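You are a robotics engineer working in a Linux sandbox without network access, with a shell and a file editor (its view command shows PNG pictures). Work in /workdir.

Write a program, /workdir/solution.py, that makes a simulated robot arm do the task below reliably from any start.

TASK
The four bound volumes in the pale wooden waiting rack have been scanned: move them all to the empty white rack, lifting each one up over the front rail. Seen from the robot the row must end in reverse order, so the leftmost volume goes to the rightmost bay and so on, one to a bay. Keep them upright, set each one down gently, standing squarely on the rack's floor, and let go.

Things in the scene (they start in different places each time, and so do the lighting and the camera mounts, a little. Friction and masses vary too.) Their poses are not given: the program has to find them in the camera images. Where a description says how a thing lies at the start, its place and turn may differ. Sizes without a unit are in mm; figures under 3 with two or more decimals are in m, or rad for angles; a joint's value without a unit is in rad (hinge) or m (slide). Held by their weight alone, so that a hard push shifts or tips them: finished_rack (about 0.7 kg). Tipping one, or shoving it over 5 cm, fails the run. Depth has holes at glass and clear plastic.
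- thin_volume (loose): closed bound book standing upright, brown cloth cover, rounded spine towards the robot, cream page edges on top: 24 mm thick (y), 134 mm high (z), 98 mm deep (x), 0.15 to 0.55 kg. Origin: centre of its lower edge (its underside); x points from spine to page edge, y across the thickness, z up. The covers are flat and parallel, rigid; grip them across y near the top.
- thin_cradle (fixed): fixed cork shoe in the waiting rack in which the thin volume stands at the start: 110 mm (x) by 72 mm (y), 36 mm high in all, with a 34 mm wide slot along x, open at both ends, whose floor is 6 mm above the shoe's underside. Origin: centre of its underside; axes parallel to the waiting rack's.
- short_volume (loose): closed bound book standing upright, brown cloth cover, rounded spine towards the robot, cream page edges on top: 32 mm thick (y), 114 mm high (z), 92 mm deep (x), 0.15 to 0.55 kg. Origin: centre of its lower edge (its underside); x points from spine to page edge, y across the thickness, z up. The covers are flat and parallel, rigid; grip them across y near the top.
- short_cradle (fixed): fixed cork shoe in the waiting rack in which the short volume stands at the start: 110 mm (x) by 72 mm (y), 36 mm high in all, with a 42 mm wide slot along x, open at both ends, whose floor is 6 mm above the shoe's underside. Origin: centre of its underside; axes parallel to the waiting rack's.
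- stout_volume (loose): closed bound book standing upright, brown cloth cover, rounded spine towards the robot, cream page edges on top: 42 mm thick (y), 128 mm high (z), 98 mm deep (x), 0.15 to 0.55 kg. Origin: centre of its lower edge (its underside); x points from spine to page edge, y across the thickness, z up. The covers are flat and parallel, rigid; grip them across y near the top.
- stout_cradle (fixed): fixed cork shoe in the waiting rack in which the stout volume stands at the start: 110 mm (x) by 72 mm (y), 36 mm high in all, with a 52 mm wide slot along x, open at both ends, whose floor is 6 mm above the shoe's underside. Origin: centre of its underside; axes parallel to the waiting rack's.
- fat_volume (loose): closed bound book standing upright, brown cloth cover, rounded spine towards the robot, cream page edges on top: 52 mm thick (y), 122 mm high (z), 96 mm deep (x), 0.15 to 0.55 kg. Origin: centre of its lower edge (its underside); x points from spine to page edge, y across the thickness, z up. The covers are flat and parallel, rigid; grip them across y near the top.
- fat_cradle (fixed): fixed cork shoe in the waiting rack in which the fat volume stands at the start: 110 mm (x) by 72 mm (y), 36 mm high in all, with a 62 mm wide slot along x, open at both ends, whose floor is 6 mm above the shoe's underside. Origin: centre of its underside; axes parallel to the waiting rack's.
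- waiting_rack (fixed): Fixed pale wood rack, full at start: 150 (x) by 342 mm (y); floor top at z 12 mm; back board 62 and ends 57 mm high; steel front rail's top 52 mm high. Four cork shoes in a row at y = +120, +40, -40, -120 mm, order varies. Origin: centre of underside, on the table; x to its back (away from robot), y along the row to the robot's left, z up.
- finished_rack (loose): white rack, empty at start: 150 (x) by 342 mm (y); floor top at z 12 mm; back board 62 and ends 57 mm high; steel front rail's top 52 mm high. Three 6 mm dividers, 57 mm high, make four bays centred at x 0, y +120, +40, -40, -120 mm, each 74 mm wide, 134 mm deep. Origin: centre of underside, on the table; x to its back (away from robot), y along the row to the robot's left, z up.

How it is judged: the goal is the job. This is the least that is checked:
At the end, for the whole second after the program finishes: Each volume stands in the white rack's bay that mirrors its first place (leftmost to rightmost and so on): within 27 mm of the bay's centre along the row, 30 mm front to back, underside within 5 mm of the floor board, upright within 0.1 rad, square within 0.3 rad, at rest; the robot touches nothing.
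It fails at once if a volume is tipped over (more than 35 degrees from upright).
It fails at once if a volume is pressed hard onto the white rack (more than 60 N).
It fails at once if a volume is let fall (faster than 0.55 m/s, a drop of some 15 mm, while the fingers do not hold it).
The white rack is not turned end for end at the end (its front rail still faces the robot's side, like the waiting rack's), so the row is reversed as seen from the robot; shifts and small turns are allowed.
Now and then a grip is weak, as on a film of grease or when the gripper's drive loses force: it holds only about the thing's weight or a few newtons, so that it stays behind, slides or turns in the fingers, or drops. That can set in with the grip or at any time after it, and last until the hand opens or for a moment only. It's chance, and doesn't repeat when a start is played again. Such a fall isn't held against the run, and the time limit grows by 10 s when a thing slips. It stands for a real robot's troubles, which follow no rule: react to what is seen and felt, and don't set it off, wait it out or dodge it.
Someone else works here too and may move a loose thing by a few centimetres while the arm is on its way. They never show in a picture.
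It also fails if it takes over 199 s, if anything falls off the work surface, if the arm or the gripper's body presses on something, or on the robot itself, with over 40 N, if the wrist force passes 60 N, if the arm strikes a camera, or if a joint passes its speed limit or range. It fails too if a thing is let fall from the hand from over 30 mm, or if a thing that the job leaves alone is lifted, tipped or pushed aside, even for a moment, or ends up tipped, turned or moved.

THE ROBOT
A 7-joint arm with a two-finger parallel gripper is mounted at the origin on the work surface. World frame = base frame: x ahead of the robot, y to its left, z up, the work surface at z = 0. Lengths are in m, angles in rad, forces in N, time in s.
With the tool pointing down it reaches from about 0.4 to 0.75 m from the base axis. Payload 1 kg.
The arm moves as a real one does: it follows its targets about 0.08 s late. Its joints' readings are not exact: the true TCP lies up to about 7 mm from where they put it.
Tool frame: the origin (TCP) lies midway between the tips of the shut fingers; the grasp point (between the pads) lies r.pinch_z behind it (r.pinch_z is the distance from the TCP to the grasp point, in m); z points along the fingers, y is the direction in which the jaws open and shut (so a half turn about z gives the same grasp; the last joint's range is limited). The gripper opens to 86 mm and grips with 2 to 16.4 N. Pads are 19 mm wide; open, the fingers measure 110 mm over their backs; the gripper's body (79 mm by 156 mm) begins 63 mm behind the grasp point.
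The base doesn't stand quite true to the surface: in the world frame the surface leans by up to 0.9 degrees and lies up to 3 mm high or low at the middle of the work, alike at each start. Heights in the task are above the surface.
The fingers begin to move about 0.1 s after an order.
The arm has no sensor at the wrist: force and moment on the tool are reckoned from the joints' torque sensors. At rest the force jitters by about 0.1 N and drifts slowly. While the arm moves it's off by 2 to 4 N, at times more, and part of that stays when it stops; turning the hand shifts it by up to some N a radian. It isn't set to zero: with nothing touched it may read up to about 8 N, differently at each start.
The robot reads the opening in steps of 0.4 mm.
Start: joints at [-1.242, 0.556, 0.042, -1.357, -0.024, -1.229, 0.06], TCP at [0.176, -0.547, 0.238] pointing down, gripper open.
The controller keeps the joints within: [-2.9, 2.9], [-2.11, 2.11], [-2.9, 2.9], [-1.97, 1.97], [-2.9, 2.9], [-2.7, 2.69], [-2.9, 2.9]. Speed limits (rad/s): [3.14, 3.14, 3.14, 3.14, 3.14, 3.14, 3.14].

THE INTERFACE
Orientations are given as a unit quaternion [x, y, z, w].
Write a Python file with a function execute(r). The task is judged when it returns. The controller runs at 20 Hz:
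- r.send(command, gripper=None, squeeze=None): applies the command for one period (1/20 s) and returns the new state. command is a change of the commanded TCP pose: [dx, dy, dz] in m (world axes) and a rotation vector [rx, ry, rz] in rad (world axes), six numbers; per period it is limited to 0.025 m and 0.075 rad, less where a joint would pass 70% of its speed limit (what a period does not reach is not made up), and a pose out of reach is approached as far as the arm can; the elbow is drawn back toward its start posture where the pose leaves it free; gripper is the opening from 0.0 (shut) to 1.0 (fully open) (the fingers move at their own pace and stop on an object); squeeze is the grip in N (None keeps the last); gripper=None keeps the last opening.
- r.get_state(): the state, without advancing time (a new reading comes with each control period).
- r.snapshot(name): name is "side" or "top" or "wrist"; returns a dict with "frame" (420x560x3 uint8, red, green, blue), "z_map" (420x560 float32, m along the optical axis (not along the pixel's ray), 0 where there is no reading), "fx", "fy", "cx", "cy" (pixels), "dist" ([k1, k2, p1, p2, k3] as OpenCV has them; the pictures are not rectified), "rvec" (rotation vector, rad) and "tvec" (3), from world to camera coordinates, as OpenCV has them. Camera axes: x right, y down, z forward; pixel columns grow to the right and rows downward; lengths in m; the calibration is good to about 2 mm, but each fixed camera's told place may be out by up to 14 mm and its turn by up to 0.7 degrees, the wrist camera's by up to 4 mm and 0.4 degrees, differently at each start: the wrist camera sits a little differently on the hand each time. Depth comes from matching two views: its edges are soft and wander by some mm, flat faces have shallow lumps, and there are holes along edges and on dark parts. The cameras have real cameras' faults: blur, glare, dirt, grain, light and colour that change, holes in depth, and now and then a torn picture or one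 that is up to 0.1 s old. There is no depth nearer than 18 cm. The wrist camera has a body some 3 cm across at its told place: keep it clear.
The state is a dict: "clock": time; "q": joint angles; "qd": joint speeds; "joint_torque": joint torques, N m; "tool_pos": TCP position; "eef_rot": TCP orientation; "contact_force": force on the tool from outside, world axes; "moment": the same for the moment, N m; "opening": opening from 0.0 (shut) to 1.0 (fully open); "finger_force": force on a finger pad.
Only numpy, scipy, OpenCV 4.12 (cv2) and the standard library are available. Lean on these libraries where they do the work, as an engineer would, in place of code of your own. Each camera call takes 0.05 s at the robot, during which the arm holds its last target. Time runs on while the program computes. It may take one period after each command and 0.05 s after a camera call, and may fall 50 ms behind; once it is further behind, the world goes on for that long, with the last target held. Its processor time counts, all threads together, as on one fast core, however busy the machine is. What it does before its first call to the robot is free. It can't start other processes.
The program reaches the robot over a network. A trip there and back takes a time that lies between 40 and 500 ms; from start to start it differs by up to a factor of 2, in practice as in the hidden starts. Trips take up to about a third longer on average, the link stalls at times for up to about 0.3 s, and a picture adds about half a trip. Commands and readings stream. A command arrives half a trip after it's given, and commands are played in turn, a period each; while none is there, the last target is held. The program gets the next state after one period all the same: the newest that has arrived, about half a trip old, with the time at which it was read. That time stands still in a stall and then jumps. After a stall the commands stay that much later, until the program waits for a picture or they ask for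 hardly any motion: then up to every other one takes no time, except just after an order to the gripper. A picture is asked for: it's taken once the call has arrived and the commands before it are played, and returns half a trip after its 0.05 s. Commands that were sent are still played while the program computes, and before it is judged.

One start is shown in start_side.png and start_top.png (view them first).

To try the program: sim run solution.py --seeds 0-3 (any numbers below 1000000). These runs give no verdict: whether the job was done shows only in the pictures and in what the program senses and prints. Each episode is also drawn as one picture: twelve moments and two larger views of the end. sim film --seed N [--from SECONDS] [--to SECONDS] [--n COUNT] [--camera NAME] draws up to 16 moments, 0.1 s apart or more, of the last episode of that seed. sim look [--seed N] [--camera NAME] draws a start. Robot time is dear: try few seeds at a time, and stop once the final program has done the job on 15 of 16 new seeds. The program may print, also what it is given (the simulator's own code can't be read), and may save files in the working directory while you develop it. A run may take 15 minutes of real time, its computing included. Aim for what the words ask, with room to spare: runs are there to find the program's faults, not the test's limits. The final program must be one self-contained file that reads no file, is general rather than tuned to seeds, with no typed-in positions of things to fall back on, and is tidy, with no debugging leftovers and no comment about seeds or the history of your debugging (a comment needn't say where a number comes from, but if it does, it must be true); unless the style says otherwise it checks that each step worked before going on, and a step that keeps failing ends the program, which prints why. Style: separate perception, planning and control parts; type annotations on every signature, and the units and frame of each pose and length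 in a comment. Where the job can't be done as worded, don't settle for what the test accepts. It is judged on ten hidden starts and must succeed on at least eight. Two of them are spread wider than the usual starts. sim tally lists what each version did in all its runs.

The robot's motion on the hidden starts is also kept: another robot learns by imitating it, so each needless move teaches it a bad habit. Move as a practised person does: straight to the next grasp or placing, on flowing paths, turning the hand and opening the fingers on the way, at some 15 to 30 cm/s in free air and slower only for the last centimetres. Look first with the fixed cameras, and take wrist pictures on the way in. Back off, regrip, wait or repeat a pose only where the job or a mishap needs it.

View /workdir/start_side.png

View /workdir/start_top.png

```bash
cd /workdir; ls -la; sim --help; sim run --help; sim look --help; sim film --help; nproc; python3 -V
```

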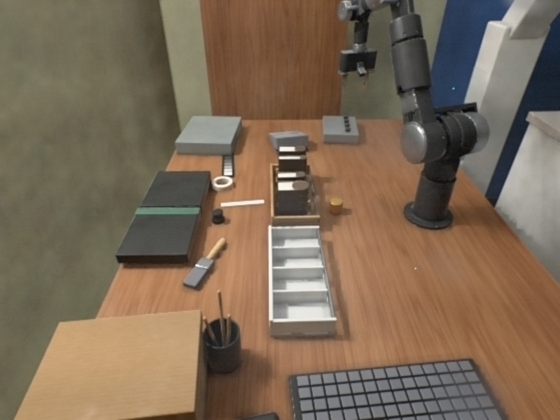

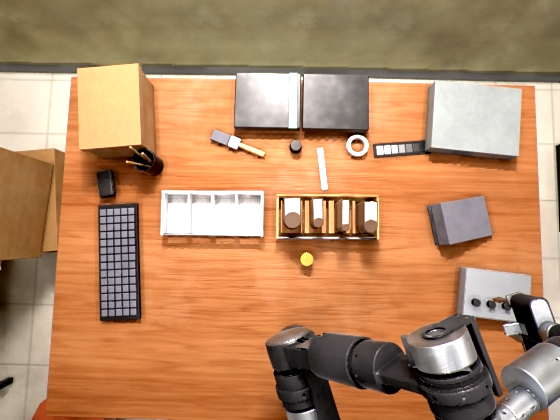

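```text
total 564
drwxr-xr-x  3 agent agent   4096 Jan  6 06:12 .
drwxr-xr-x 23 root  root    4096 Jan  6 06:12 ..
drwxr-xr-x  2 agent agent   4096 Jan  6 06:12 pics
-rw-r--r--  1 agent agent 265415 Jan  1  1970 start_side.png
-rw-r--r--  1 agent agent 296710 Jan  1  1970 start_top.png
usage: sim [-h] {run,look,film,tally} ...

positional arguments:
  {run,look,film,tally}

options:
  -h, --help            show this help message and exit
usage: sim run [-h] [--seeds SEEDS] [--film] program

positional arguments:
  program

options:
  -h, --help     show this help message and exit
  --seeds SEEDS
  --film
usage: sim look [-h] [--seed SEED] [--camera CAMERA]

options:
  -h, --help       show this help message and exit
  --seed SEED
  --camera CAMERA
usage: sim film [-h] [--seed SEED] [--from START] [--to STOP] [--n N]
                [--camera CAMERA]

options:
  -h, --help       show this help message and exit
  --seed SEED
  --from START
  --to STOP
  --n N
  --camera CAMERA
4
Python 3.13.15
```

```bash
cd /workdir; mkdir -p data; cat > probe.py <<'E'
import numpy as np, pickle, time, os
def execute(r):
    s=r.get_state(); print(s, r.pinch_z, [a for a in dir(r) if not a.startswith('_')])
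    d={'state':s}
    for n in ['top','side','wrist','top','side']:
        d.setdefault(n,[]).append(r.snapshot(n)); print(n, r.get_state()['clock'])
    print({k:v for k,v in d['wrist'][0].items() if k not in('frame','z_map')})
    print({k:v for k,v in d['top'][0].items() if k not in('frame','z_map')})
    print({k:v for k,v in d['side'][0].items() if k not in('frame','z_map')})
    pickle.dump(d,open('/workdir/data/p%d.pkl'%(time.time()*1000%1e9),'wb'))
E
sim run probe.py --seeds 0-3; ls data pics; sim tally
```

```bash
cd /workdir; for s in 4 5 6 7; do sim look --seed $s --camera top; done; sim look --seed 0 --camera wrist; ls pics
```

```text
seed 0: ran (2.56 s, 0.11 s of it while the program computed)
  peaks (forces smoothed over 0.04 s; joint_speed as a share of its limit): {'wrist_N': 0.15, 'joint_speed': 0.0}
  printed:
    {'clock': 0.0, 'q': array([-1.24252797,  0.55586093,  0.04358263, -1.36546268, -0.02161291,
           -1.22938188,  0.06033428]), 'qd': array([-0.00541456, -0.00076392, -0.00307549, -0.00018799, -0.00188935,
           -0.00023173,  0.00052049]), 'joint_torque': array([ -0.94778911, -41.17214737,  -2.62439418,   9.83231944,
            -1.10596115,   0.10997046,   0.06674648]), 'tool_pos': array([ 0.17633593, -0.54349338,  0.23546781]), 'eef_rot': array([ 0.8084873 , -0.58849641, -0.00289485, -0.00344729]), 'contact_force': array([ 1.32515863,  1.04965681, -1.66266129]), 'moment': array([ 0.17402721, -0.14746041,  0.04452189]), 'finger_force': 0.0, 'opening': 1.0016366612111294} 0.0115 ['Unreachable', 'get_state', 'pinch_z', 'send', 'snapshot']
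    top 0.2833
    side 0.5083
    wrist 0.7417
    top 0.975
    side 1.2
    {'fx': 343.14875, 'fy': 342.6675, 'cx': 283.3675, 'cy': 213.245, 'dist': array([-5.228e-02,  5.812e-02, -8.000e-05,  1.440e-03, -1.937e-02]), 'rvec': array([-0.47838185,  3.03895435,  0.40319671]), 'tvec': array([0.00095616, 0.5170337 , 0.53413997])}
    {'fx': 343.5075, 'fy': 343.02625, 'cx': 278.00375, 'cy': 209.66625, 'dist': array([-0.05533,  0.06123, -0.00026,  0.00124, -0.02078]), 'rvec': array([ 2.16030351, -2.18800717,  0.11410094]), 'tvec': array([0.04781318, 0.4894664 , 1.13925806])}
    {'fx': 372.89000000000004, 'fy': 372.89000000000004, 'cx': 279.5, 'cy': 209.5, 'dist': array([-0.05,  0.06,  0.  ,  0.  ,  0.  ]), 'rvec': array([-0.01690689,  2.78330208, -1.41938549]), 'tvec': array([0.48388948, 0.01001639, 1.20417603])}
seed 1: ran (2.58 s, 0.06 s of it while the program computed)
  peaks (forces smoothed over 0.04 s; joint_speed as a share of its limit): {'wrist_N': 0.15, 'joint_speed': 0.0}
  printed:
    {'clock': 0.0, 'q': array([-1.24250678,  0.55588035,  0.04355307, -1.36548378, -0.02160693,
           -1.22932583,  0.06029239]), 'qd': array([-0.00532697, -0.00054149, -0.0019328 ,  0.00033015, -0.00181417,
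           -0.00068635,  0.00069208]), 'joint_torque': array([ 5.42288723e-01, -4.06217164e+01, -1.53000840e+00,  8.68920213e+00,
           -4.74912589e-01, -3.41254988e-01, -1.03242713e-02]), 'tool_pos': array([ 0.17633688, -0.54349812,  0.23545099]), 'eef_rot': array([ 0.80849799, -0.58848178, -0.00289091, -0.00343959]), 'contact_force': array([-0.25735471, -2.06822152, -0.45754335]), 'moment': array([-0.00854976, -0.00500501, -0.02168599]), 'finger_force': 0.0, 'opening': 1.0016366612111294} 0.0115 ['Unreachable', 'get_state', 'pinch_z', 'send', 'snapshot']
    top 0.2417
    side 0.4833
    wrist 0.7167
    top 0.9583
    side 1.2083
    {'fx': 343.14875, 'fy': 342.6675, 'cx': 283.3675, 'cy': 213.245, 'dist': array([-5.228e-02,  5.812e-02, -8.000e-05,  1.440e-03, -1.937e-02]), 'rvec': array([-0.47853812,  3.03896986,  0.40319409]), 'tvec': array([0.00097893, 0.51704307, 0.53413453])}
    {'fx': 343.5075, 'fy': 343.02625, 'cx': 278.00375, 'cy': 209.66625, 'dist': array([-0.05533,  0.06123, -0.00026,  0.00124, -0.02078]), 'rvec': array([ 2.14353936, -2.18742635,  0.115033  ]), 'tvec': array([0.0732044 , 0.47263129, 1.15251234])}
    {'fx': 372.89000000000004, 'fy': 372.89000000000004, 'cx': 279.5, 'cy': 209.5, 'dist': array([-0.05,  0.06,  0.  ,  0.  ,  0.  ]), 'rvec': array([-0.05486828, -2.79860134,  1.42231175]), 'tvec': array([ 0.47837645, -0.0124079 ,  1.22688867])}
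seed 2: ran (2.72 s)
  peaks (forces smoothed over 0.04 s; joint_speed as a share of its limit): {'wrist_N': 0.15, 'joint_speed': 0.0}
  printed:
    {'clock': 0.0, 'q': array([-1.24247825,  0.55588107,  0.0435667 , -1.36546466, -0.02162998,
           -1.22930883,  0.06030651]), 'qd': array([-0.00444227, -0.00030252, -0.00222054, -0.00062463, -0.0018881 ,
           -0.00099196,  0.00050694]), 'joint_torque': array([ 6.32775523e-02, -4.11093379e+01, -1.89201820e+00,  9.59342379e+00,
           -8.24417297e-01, -8.15011999e-02, -9.68948807e-03]), 'tool_pos': array([ 0.17635792, -0.54350733,  0.23545704]), 'eef_rot': array([ 0.80850788, -0.58846834, -0.00287989, -0.00342374]), 'contact_force': array([-0.11246507,  0.08959727, -1.71095549]), 'moment': array([ 0.02507861, -0.12571466, -0.01237509]), 'finger_force': 0.0, 'opening': 1.0016366612111294} 0.0115 ['Unreachable', 'get_state', 'pinch_z', 'send', 'snapshot']
    top 0.2083
    side 0.4917
    wrist 0.775
    top 1.0583
    side 1.3417
    {'fx': 343.14875, 'fy': 342.6675, 'cx': 283.3675, 'cy': 213.245, 'dist': array([-5.228e-02,  5.812e-02, -8.000e-05,  1.440e-03, -1.937e-02]), 'rvec': array([-0.47827283,  3.03894583,  0.4031966 ]), 'tvec': array([0.00092671, 0.51703213, 0.53414099])}
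    {'fx': 343.5075, 'fy': 343.02625, 'cx': 278.00375, 'cy': 209.66625, 'dist': array([-0.05533,  0.06123, -0.00026,  0.00124, -0.02078]), 'rvec': array([ 2.19344807, -2.16660624,  0.14674075]), 'tvec': array([0.03708454, 0.49319032, 1.16844635])}
    {'fx': 372.89000000000004, 'fy': 372.89000000000004, 'cx': 279.5, 'cy': 209.5, 'dist': array([-0.05,  0.06,  0.  ,  0.  ,  0.  ]), 'rvec': array([ 0.01028196, -2.80326512,  1.40462011]), 'tvec': array([0.50549989, 0.00485414, 1.23633995])}
seed 3: ran (2.53 s, 0.1 s of it while the program computed)
  peaks (forces smoothed over 0.04 s; joint_speed as a share of its limit): {'wrist_N': 0.15, 'joint_speed': 0.0}
  printed:
    {'clock': 0.0, 'q': array([-1.24249881,  0.55587726,  0.04354554, -1.36546707, -0.0215784 ,
           -1.22933699,  0.06031319]), 'qd': array([-0.0047549 , -0.00018431, -0.00269766, -0.00048518, -0.00217828,
           -0.0015054 ,  0.00042884]), 'joint_torque': array([ -0.58214421, -39.24091766,  -2.13998157,   8.59698008,
            -0.7476485 ,  -0.04385084,   0.05598431]), 'tool_pos': array([ 0.17634617, -0.54349754,  0.23545747]), 'eef_rot': array([ 0.80848938, -0.58849362, -0.00288131, -0.00344681]), 'contact_force': array([0.82001117, 0.70395998, 1.45800867]), 'moment': array([-0.01908501, -0.06350173,  0.02932904]), 'finger_force': 0.0, 'opening': 1.0016366612111294} 0.0115 ['Unreachable', 'get_state', 'pinch_z', 'send', 'snapshot']
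    top 0.2667
    side 0.4917
    wrist 0.7167
    top 0.9417
    side 1.1667
    {'fx': 343.14875, 'fy': 342.6675, 'cx': 283.3675, 'cy': 213.245, 'dist': array([-5.228e-02,  5.812e-02, -8.000e-05,  1.440e-03, -1.937e-02]), 'rvec': array([-0.47853812,  3.03896986,  0.40319409]), 'tvec': array([0.0009803 , 0.5170432 , 0.53413489])}
    {'fx': 343.5075, 'fy': 343.02625, 'cx': 278.00375, 'cy': 209.66625, 'dist': array([-0.05533,  0.06123, -0.00026,  0.00124, -0.02078]), 'rvec': array([ 2.20975782, -2.15797466,  0.07988727]), 'tvec': array([0.05072767, 0.46797677, 1.1785432 ])}
    {'fx': 372.89000000000004, 'fy': 372.89000000000004, 'cx': 279.5, 'cy': 209.5, 'dist': array([-0.05,  0.06,  0.  ,  0.  ,  0.  ]), 'rvec': array([ 0.00297288,  2.76791814, -1.47653935]), 'tvec': array([0.46992267, 0.03189936, 1.22906307])}
4 run
data:
p216007180.pkl
p216007294.pkl
p216007665.pkl
p216007788.pkl

pics:
version 1, probe.py: 4 runs, on seeds 0-3; peak wrist force 0 N, highest fall 0 mm, largest shift of a thing to be left alone 0 mm
The program as it stands hasn't run.
```

```text
picture: /workdir/pics/look_1.png
picture: /workdir/pics/look_2.png
picture: /workdir/pics/look_3.png
picture: /workdir/pics/look_4.png
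picture: /workdir/pics/look_5.png
look_1.png
look_2.png
look_3.png
look_4.png
look_5.png
```

```bash
cd /workdir; cat > v.py <<'E'
import cv2,numpy as np,pickle,glob
ims=[cv2.imread(f'pics/look_{i}.png') for i in range(1,5)]
print(ims[0].shape)
cv2.imwrite('a.png',np.vstack([np.hstack(ims[:2]),np.hstack(ims[2:])]))
D=[pickle.load(open(f,'rb')) for f in sorted(glob.glob('data/p*.pkl'))]
ims=[d['top'][0]['frame'][...,::-1] for d in D]
cv2.imwrite('b.png',np.vstack([np.hstack(ims[:2]),np.hstack(ims[2:])]))
from scipy.spatial.transform import Rotation as R
d=D[0];w=d['wrist'][0];Rc=R.from_rotvec(w['rvec']).inv();pc=-Rc.apply(w['tvec']);Rt=R.from_quat(d['state']['eef_rot'])
print(Rt.inv().apply(pc-d['state']['tool_pos']),(Rt.inv()*Rc).as_matrix(),Rt.as_matrix())
for n in ['top','side']:
  w=d[n][0];Rc=R.from_rotvec(w['rvec']).inv();print(-Rc.apply(w['tvec']))
E
python3 v.py
```

View /workdir/a.png

View /workdir/b.png

View /workdir/pics/look_5.png

```text
(420, 560, 3)
[ 0.06565419  0.00048369 -0.14614835] [[-3.67195952e-04 -9.67722696e-01 -2.52017162e-01]
 [ 9.99999912e-01 -4.06843075e-04  1.05212511e-04]
 [-2.04347971e-04 -2.52017101e-01  9.67722759e-01]] [[ 3.07327188e-01 -9.51603705e-01 -6.23458521e-04]
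 [-9.51563787e-01 -3.07320181e-01  8.98139583e-03]
 [-8.73833093e-03 -2.16696658e-03 -9.99959472e-01]]
[0.37605623 0.05005776 1.18146025]
[0.49651443 0.96970169 0.70529521]
```

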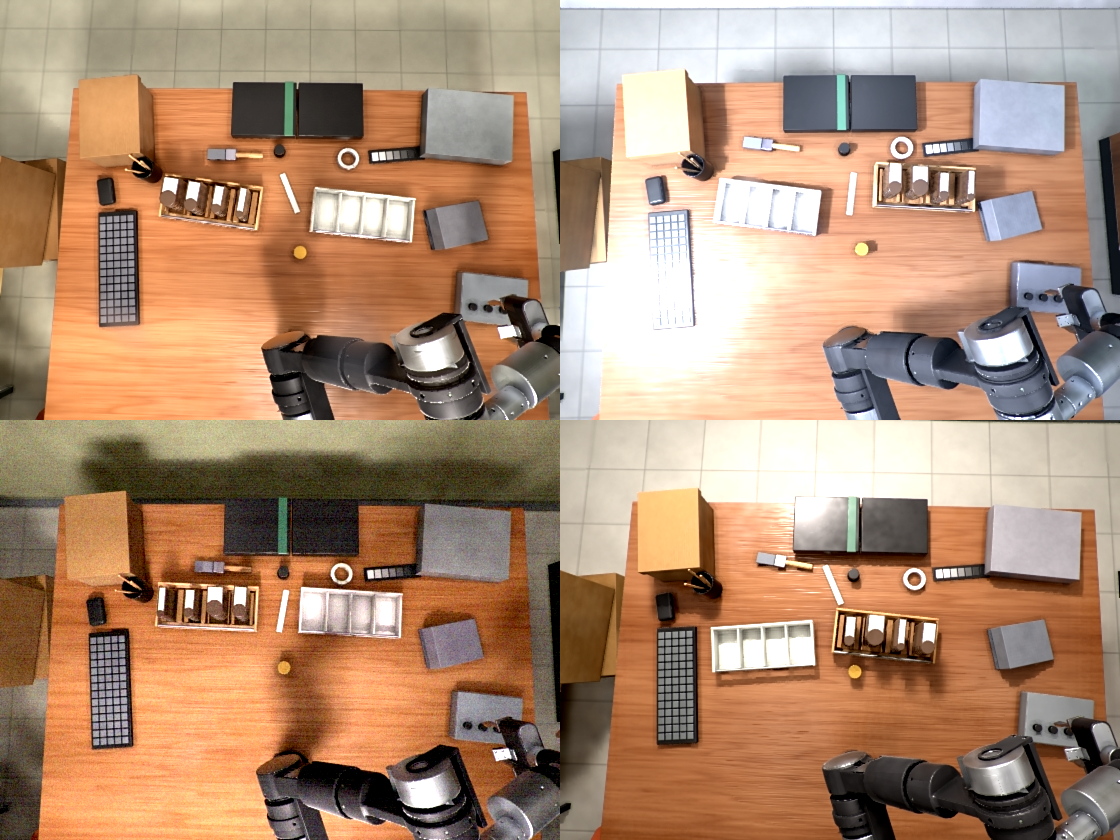

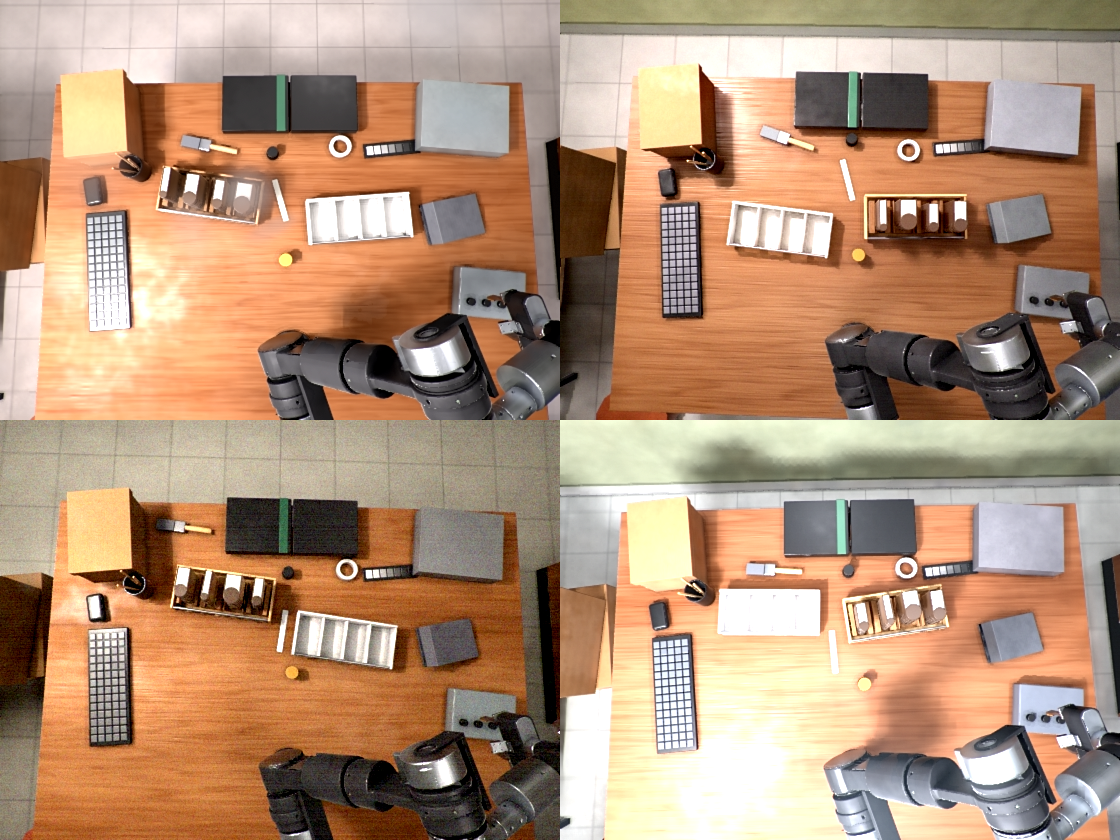

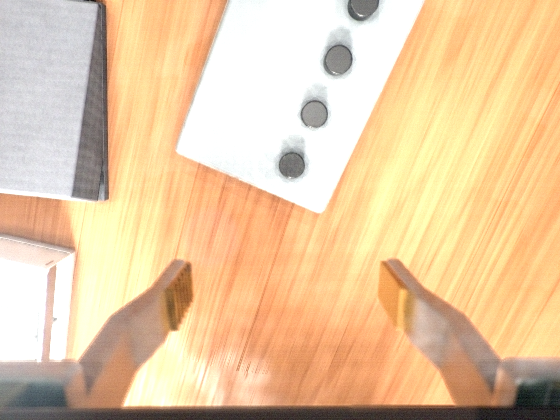

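```bash
cd /workdir; cat > dv.py <<'E'
import cv2,numpy as np,pickle,glob
from scipy.spatial.transform import Rotation as R
def cloud(s):
    K=np.array([[s['fx'],0,s['cx']],[0,s['fy'],s['cy']],[0,0,1]])
    v,u=np.mgrid[:420,:560]
    n=cv2.undistortPoints(np.stack([u,v],-1).reshape(-1,1,2).astype(np.float32),K,np.array(s['dist'])).reshape(420,560,2)
    z=s['z_map'][...,None];P=np.concatenate([n*z,z],-1)
    P=(P-s['tvec'])@R.from_rotvec(s['rvec']).as_matrix();P[z[...,0]<=0]=np.nan
    return P
def col(h,lo=-.01,hi=.17):
    im=cv2.applyColorMap(np.clip(np.nan_to_num((h-lo)/(hi-lo))*255,0,255).astype(np.uint8),cv2.COLORMAP_TURBO);im[np.isnan(h)]=0;return im
if __name__=='__main__':
  D=[pickle.load(open(f,'rb')) for f in sorted(glob.glob('data/p*.pkl'))]
  rows=[]
  for d in D:
    P=cloud(d['top'][0]);a=cv2.resize(col(P[...,2])[130:280,120:450],None,fx=2,fy=2,interpolation=0)
    m=(abs(P[...,2])<.025)&(P[...,0]>.2)&(P[...,0]<.42)&(abs(P[...,1])<.35);p=P[m];A=np.c_[p[:,0]-.5,p[:,1],np.ones(len(p))];c=np.linalg.lstsq(A,p[:,2],rcond=None)[0];print(c,np.std(p[:,2]-A@c))
    P=cloud(d['side'][0]);b=col(P[...,2])[90:390,130:430]
    rows.append(np.hstack([a,b,cv2.resize(d['wrist'][0]['frame'][...,::-1],(400,300))]))
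  cv2.imwrite('a.png',np.vstack(rows))
E
python3 dv.py
```

View /workdir/a.png

```text
[ 0.00825848 -0.00435817  0.01163142] 0.003768736853922235
[ 0.04240167 -0.00469905  0.01716395] 0.0050981375182064526
[ 0.0169299  -0.00300192  0.01635875] 0.0034961827437243152
[-0.00351488  0.00453641 -0.00389235] 0.0034998000615231984
```

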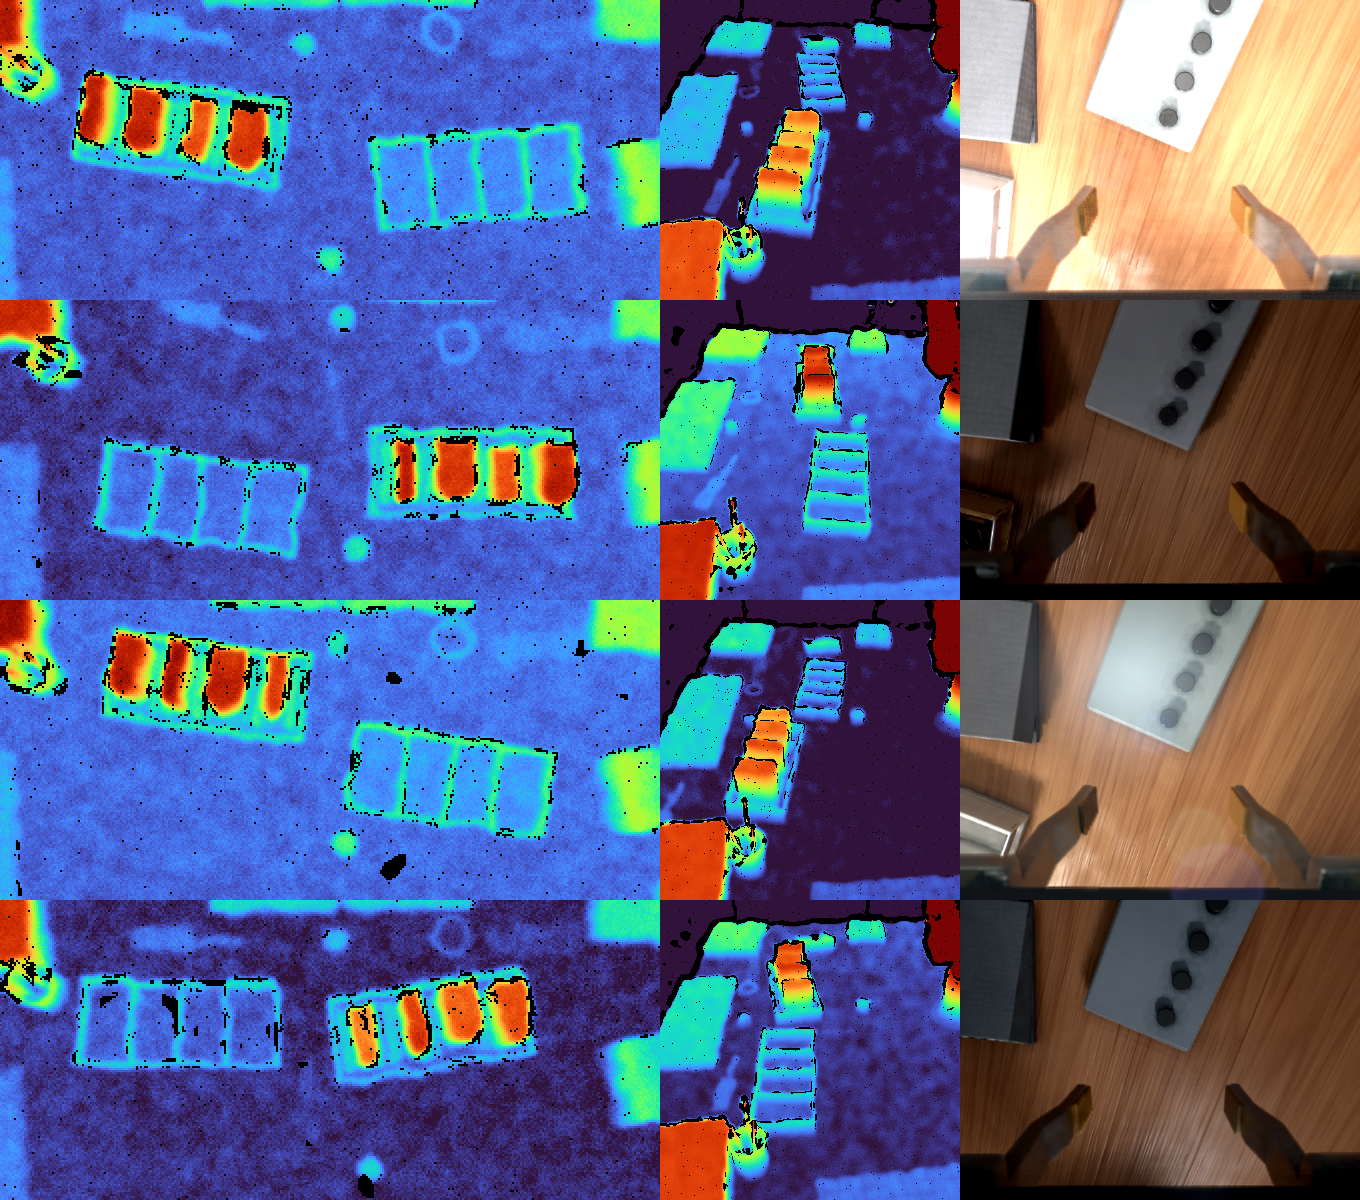

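```bash
cd /workdir; cat > v.py <<'E'
from dv import *
D=[pickle.load(open(f,'rb')) for f in sorted(glob.glob('data/p*.pkl'))]
rows=[]
for d in D[:4]:
    w=d['wrist'][0];P=cloud(w);f=w['frame'][...,::-1].copy();f=np.clip(f*(130/f.mean()),0,255).astype(np.uint8)
    s=d['state'];Rt=R.from_quat(s['eef_rot'])
    pts=np.array([[x,y,z] for x in(-.0095,.0095) for y in(-.043,.043) for z in (0,-.023)]+[[x,y,-.0745] for x in (-.0395,.0395) for y in (-.03,0,.03)])
    K=np.array([[w['fx'],0,w['cx']],[0,w['fy'],w['cy']],[0,0,1]])
    uv=cv2.projectPoints(Rt.apply(pts)+s['tool_pos'],w['rvec'],w['tvec'],K,w['dist'])[0].reshape(-1,2)
    c=col(P[...,2],-.01,.07)
    for p in uv:
        for i in(f,c):cv2.circle(i,tuple(np.round(p).astype(int)),2,(0,255,0),-1)
    rows.append(np.hstack([f,c])[150:])
cv2.imwrite('a.png',np.vstack(rows))
f=D[0]['side'][0]['frame'][...,::-1]
cv2.imwrite('b.png',cv2.resize(f[20:110,310:410],None,fx=8,fy=8,interpolation=cv2.INTER_CUBIC))
E
python3 v.py
```

View /workdir/a.png

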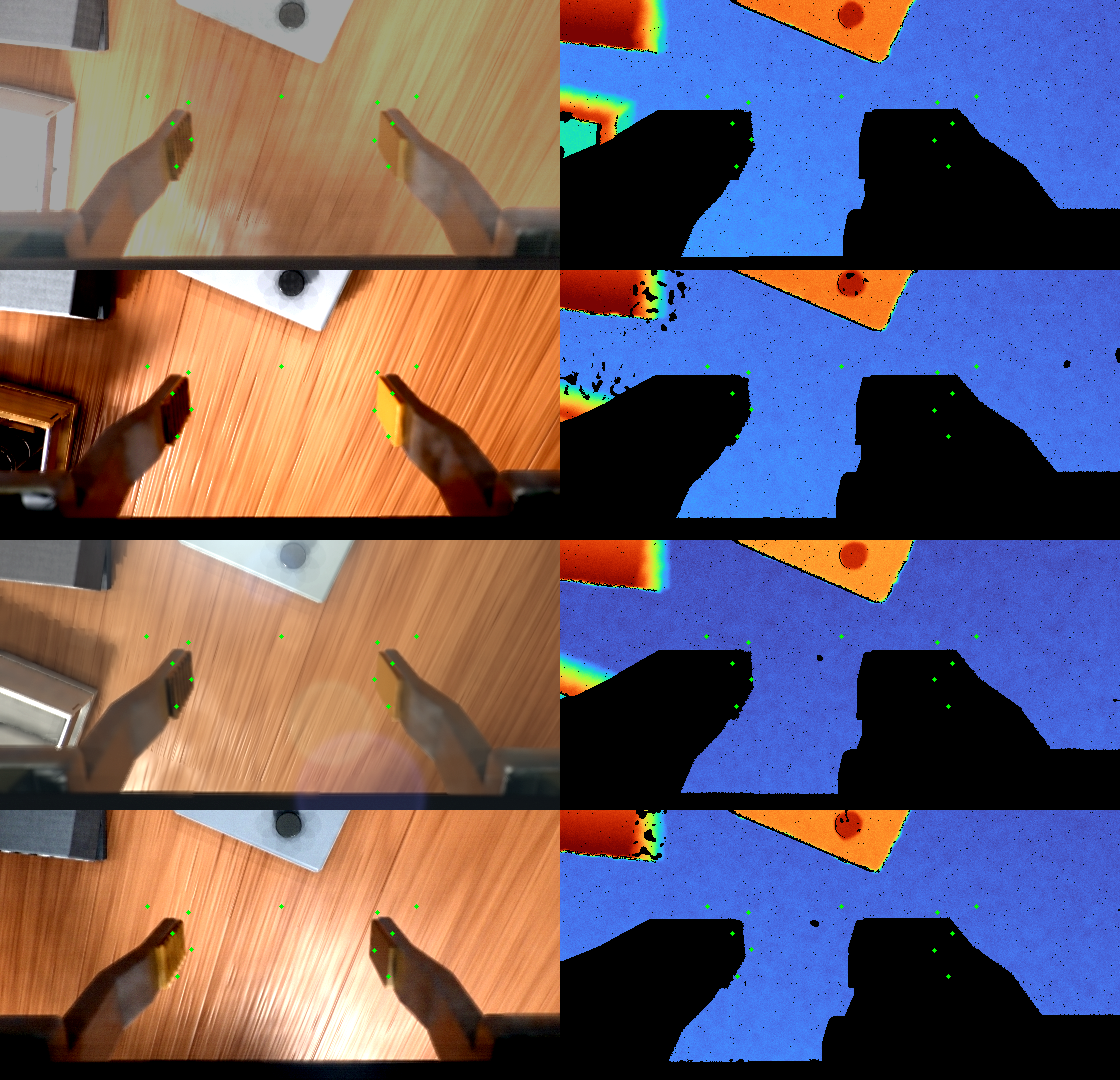

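```bash
cd /workdir; cat > perc.py <<'E'
"""Moves four bound volumes from the waiting rack to the white rack, reversing the row."""
from __future__ import annotations

from dataclasses import dataclass, replace
from typing import Any, Callable, Optional, Sequence

import cv2
import numpy as np
from scipy.optimize import least_squares, linear_sum_assignment
from scipy.spatial.transform import Rotation

Array = np.ndarray
Picture = dict[str, Any]
State = dict[str, Any]

@dataclass(frozen=True)
class Volume:
    name: str
    thickness: float
    height: float
    depth: float

VOLUMES = (Volume("thin", 0.024, 0.134, 0.098), Volume("short", 0.032, 0.114, 0.092),
           Volume("stout", 0.042, 0.128, 0.098), Volume("fat", 0.052, 0.122, 0.096))
BAYS = (0.120, 0.040, -0.040, -0.120)
RACK_FLOOR = 0.012
SHOE_FLOOR = 0.018
WALLS_X = (-0.071, 0.071)
WALLS_Y = (-0.166, -0.080, 0.0, 0.080, 0.166)

@dataclass(frozen=True)
class Pose:
    x: float
    y: float
    yaw: float

    def to_world(self, local: Array) -> Array:
        c, s = np.cos(self.yaw), np.sin(self.yaw)
        return np.asarray(local) @ np.array([[c, s], [-s, c]]) + (self.x, self.y)

    def to_local(self, world: Array) -> Array:
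        c, s = np.cos(self.yaw), np.sin(self.yaw)
        return (np.asarray(world) - (self.x, self.y)) @ np.array([[c, -s], [s, c]])

def point_cloud(picture, stride):
    matrix = np.array([[picture["fx"], 0, picture["cx"]], [0, picture["fy"], picture["cy"]], [0, 0, 1]])
    depth = picture["z_map"][::stride, ::stride]
    rows, cols = np.nonzero(depth > 0)
    pixels = np.column_stack([cols, rows]).astype(np.float32)[:, None] * stride
    rays = cv2.undistortPoints(pixels, matrix, np.asarray(picture["dist"]))[:, 0]
    local = np.column_stack([rays, np.ones(len(rays))]) * depth[rows, cols, None]
    return (local - picture["tvec"]) @ Rotation.from_rotvec(picture["rvec"]).as_matrix()

def fit_surface(points):
    near = points[np.abs(points[:, 2]) < 0.05][::3]
    design = np.column_stack([near[:, :2], np.ones(len(near))])
    counts, edges = np.histogram(near[:, 2], bins=20, range=(-0.05, 0.05))
    plane = np.array([0, 0, edges[np.argmax(counts)] + 0.0025])
    for band in (0.015, 0.010, 0.007, 0.006):
        keep = np.abs(near[:, 2] - design @ plane) < band
        plane = np.linalg.lstsq(design[keep], near[keep, 2], rcond=None)[0]
    return plane

def search(xy, votes, template, centre, reach, yaws, cell):
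    """template(x,y)->weights"""
    half = (0.105, 0.200)
    gx, gy = np.meshgrid(*[np.arange(-round(h / cell), round(h / cell) + 1) * cell for h in half], indexing="ij")
    kernel = template(gx, gy).astype(np.float32)
    n = np.round((np.array(half) + reach) / cell).astype(int)
    shape = 2 * n + 1
    best = (-np.inf, None)
    for yaw in yaws:
        frame = Pose(centre[0], centre[1], yaw)
        index = np.round(frame.to_local(xy) / cell).astype(int) + n
        inside = np.all((index >= 0) & (index < shape), axis=1)
        flat = index[inside, 0] * shape[1] + index[inside, 1]
        total = np.bincount(flat, votes[inside], shape.prod())
        count = np.bincount(flat, minlength=shape.prod())
        grid = (total / np.maximum(count, 1)).reshape(shape).astype(np.float32)
        scores = cv2.matchTemplate(grid, kernel, cv2.TM_CCORR)
        peak = np.array(np.unravel_index(np.argmax(scores), scores.shape))
        if scores.max() > best[0]:
            best = (float(scores.max()), Pose(*frame.to_world((peak - (np.array(scores.shape) - 1) / 2) * cell), yaw))
    return best

def wall_distance(x, y):
    dx = np.hypot(np.abs(np.abs(x) - WALLS_X[1]), np.maximum(np.abs(y) - WALLS_Y[-1], 0))
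    dy = np.hypot(np.min(np.abs(y[..., None] - WALLS_Y), axis=-1), np.maximum(np.abs(x) - WALLS_X[1], 0))
    return np.minimum(dx, dy)

def rack_template(x, y):
    d = wall_distance(x, y)
    on, off = d < 0.007, (d > 0.014) & (np.abs(x) < 0.095) & (np.abs(y) < 0.19)
    return 0.5 * on / on.sum() - 0.5 * off / off.sum()

def row_template(x, y):
    d = np.min(np.abs(y[..., None] - BAYS), axis=-1)
    on = (d < 0.012) & (np.abs(x) < 0.043)
    off = ((d > 0.030) | (np.abs(x) > 0.055)) & (np.abs(x) < 0.075) & (np.abs(y) < 0.17)
    return 0.5 * on / on.sum() - 0.5 * off / off.sum()

def survey(pic):
    pts = point_cloud(pic, 1)
    pts = pts[(pts[:,0]>.25)&(pts[:,0]<.85)&(np.abs(pts[:,1])<.62)]
    plane = fit_surface(pts)
    h = pts[:,2]-pts[:,:2]@plane[:2]-plane[2]
    yaws=np.arange(-.6,.61,.04)
    s1,row = search(pts[:,:2], np.where((h>.105)&(h<.175),1.,-1.), row_template,(.55,0),np.array([.25,.45]),yaws,.005)
    s2,rack = search(pts[:,:2], np.where((h>.024)&(h<.08),1.,-1.), rack_template,(.55,0),np.array([.25,.45]),yaws,.005)
    l=row.to_local(pts[:,:2]);f=[]
    for b in BAYS:
        m=(abs(l[:,1]-b)<.04)&(abs(l[:,0])<.03)&(h>.11)
        top=np.percentile(h[m],75);m&=h>top-.01
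        f.append((round(top*1e3),round(np.std(l[m,1])*3464),round(np.mean(l[m,1]-b)*1e3)))
    return plane,s1,row,s2,rack,f
E
cat > v.py <<'E'
from perc import *
import pickle,glob,time
for f in sorted(glob.glob('data/p*.pkl')):
  for p in pickle.load(open(f,'rb'))['top']:
    t=time.process_time();o=survey(p);print(np.round(o[0],4),round(o[1],2),np.round([o[2].x,o[2].y,o[2].yaw],3),round(o[3],2),np.round([o[4].x,o[4].y,o[4].yaw],3),o[5],round(time.process_time()-t,2))
E
OMP_NUM_THREADS=1 python3 v.py
```

```text
[-0.0008 -0.0028  0.0102] 0.8 [ 0.543  0.27  -0.16 ] 0.79 [ 0.458 -0.228  0.08 ] [(148, 22, -5), (145, 39, -5), (128, 25, -8), (138, 46, -5)] 0.41
[-0.001  -0.0026  0.0103] 0.83 [ 0.544  0.272 -0.2  ] 0.79 [ 0.458 -0.228  0.08 ] [(150, 23, -8), (145, 37, -7), (129, 25, -10), (137, 47, -7)] 0.6
[ 0.0008 -0.0126  0.0058] 0.85 [ 0.45 -0.2   0.  ] 0.75 [ 0.395  0.26  -0.12 ] [(149, 17, 4), (139, 50, 5), (128, 29, 5), (145, 41, 6)] 0.45
[-0.0005 -0.0128  0.0066] 0.85 [ 0.45 -0.2   0.  ] 0.76 [ 0.395  0.26  -0.12 ] [(147, 17, 4), (139, 51, 5), (128, 28, 6), (143, 40, 5)] 0.47
[ 0.0068 -0.0024  0.0107] 0.83 [ 0.613  0.234 -0.12 ] 0.75 [ 0.46  -0.183 -0.16 ] [(144, 34, -4), (148, 20, -2), (141, 49, -4), (130, 21, -2)] 0.52
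[ 0.0069 -0.0026  0.0106] 0.82 [ 0.619  0.237 -0.16 ] 0.74 [ 0.459 -0.188 -0.16 ] [(142, 41, -8), (148, 19, -6), (141, 52, -7), (130, 24, -5)] 0.45
[-0.0021  0.0044 -0.0024] 0.84 [ 0.531 -0.133  0.12 ] 0.7 [ 0.542  0.301 -0.04 ] [(128, 29, 5), (148, 23, 3), (139, 46, 5), (143, 40, 7)] 0.53
[-0.0022  0.0052 -0.0023] 0.85 [ 0.531 -0.135  0.16 ] 0.75 [ 0.542  0.301 -0.04 ] [(129, 28, 5), (147, 21, 3), (139, 46, 8), (143, 42, 7)] 0.43
```

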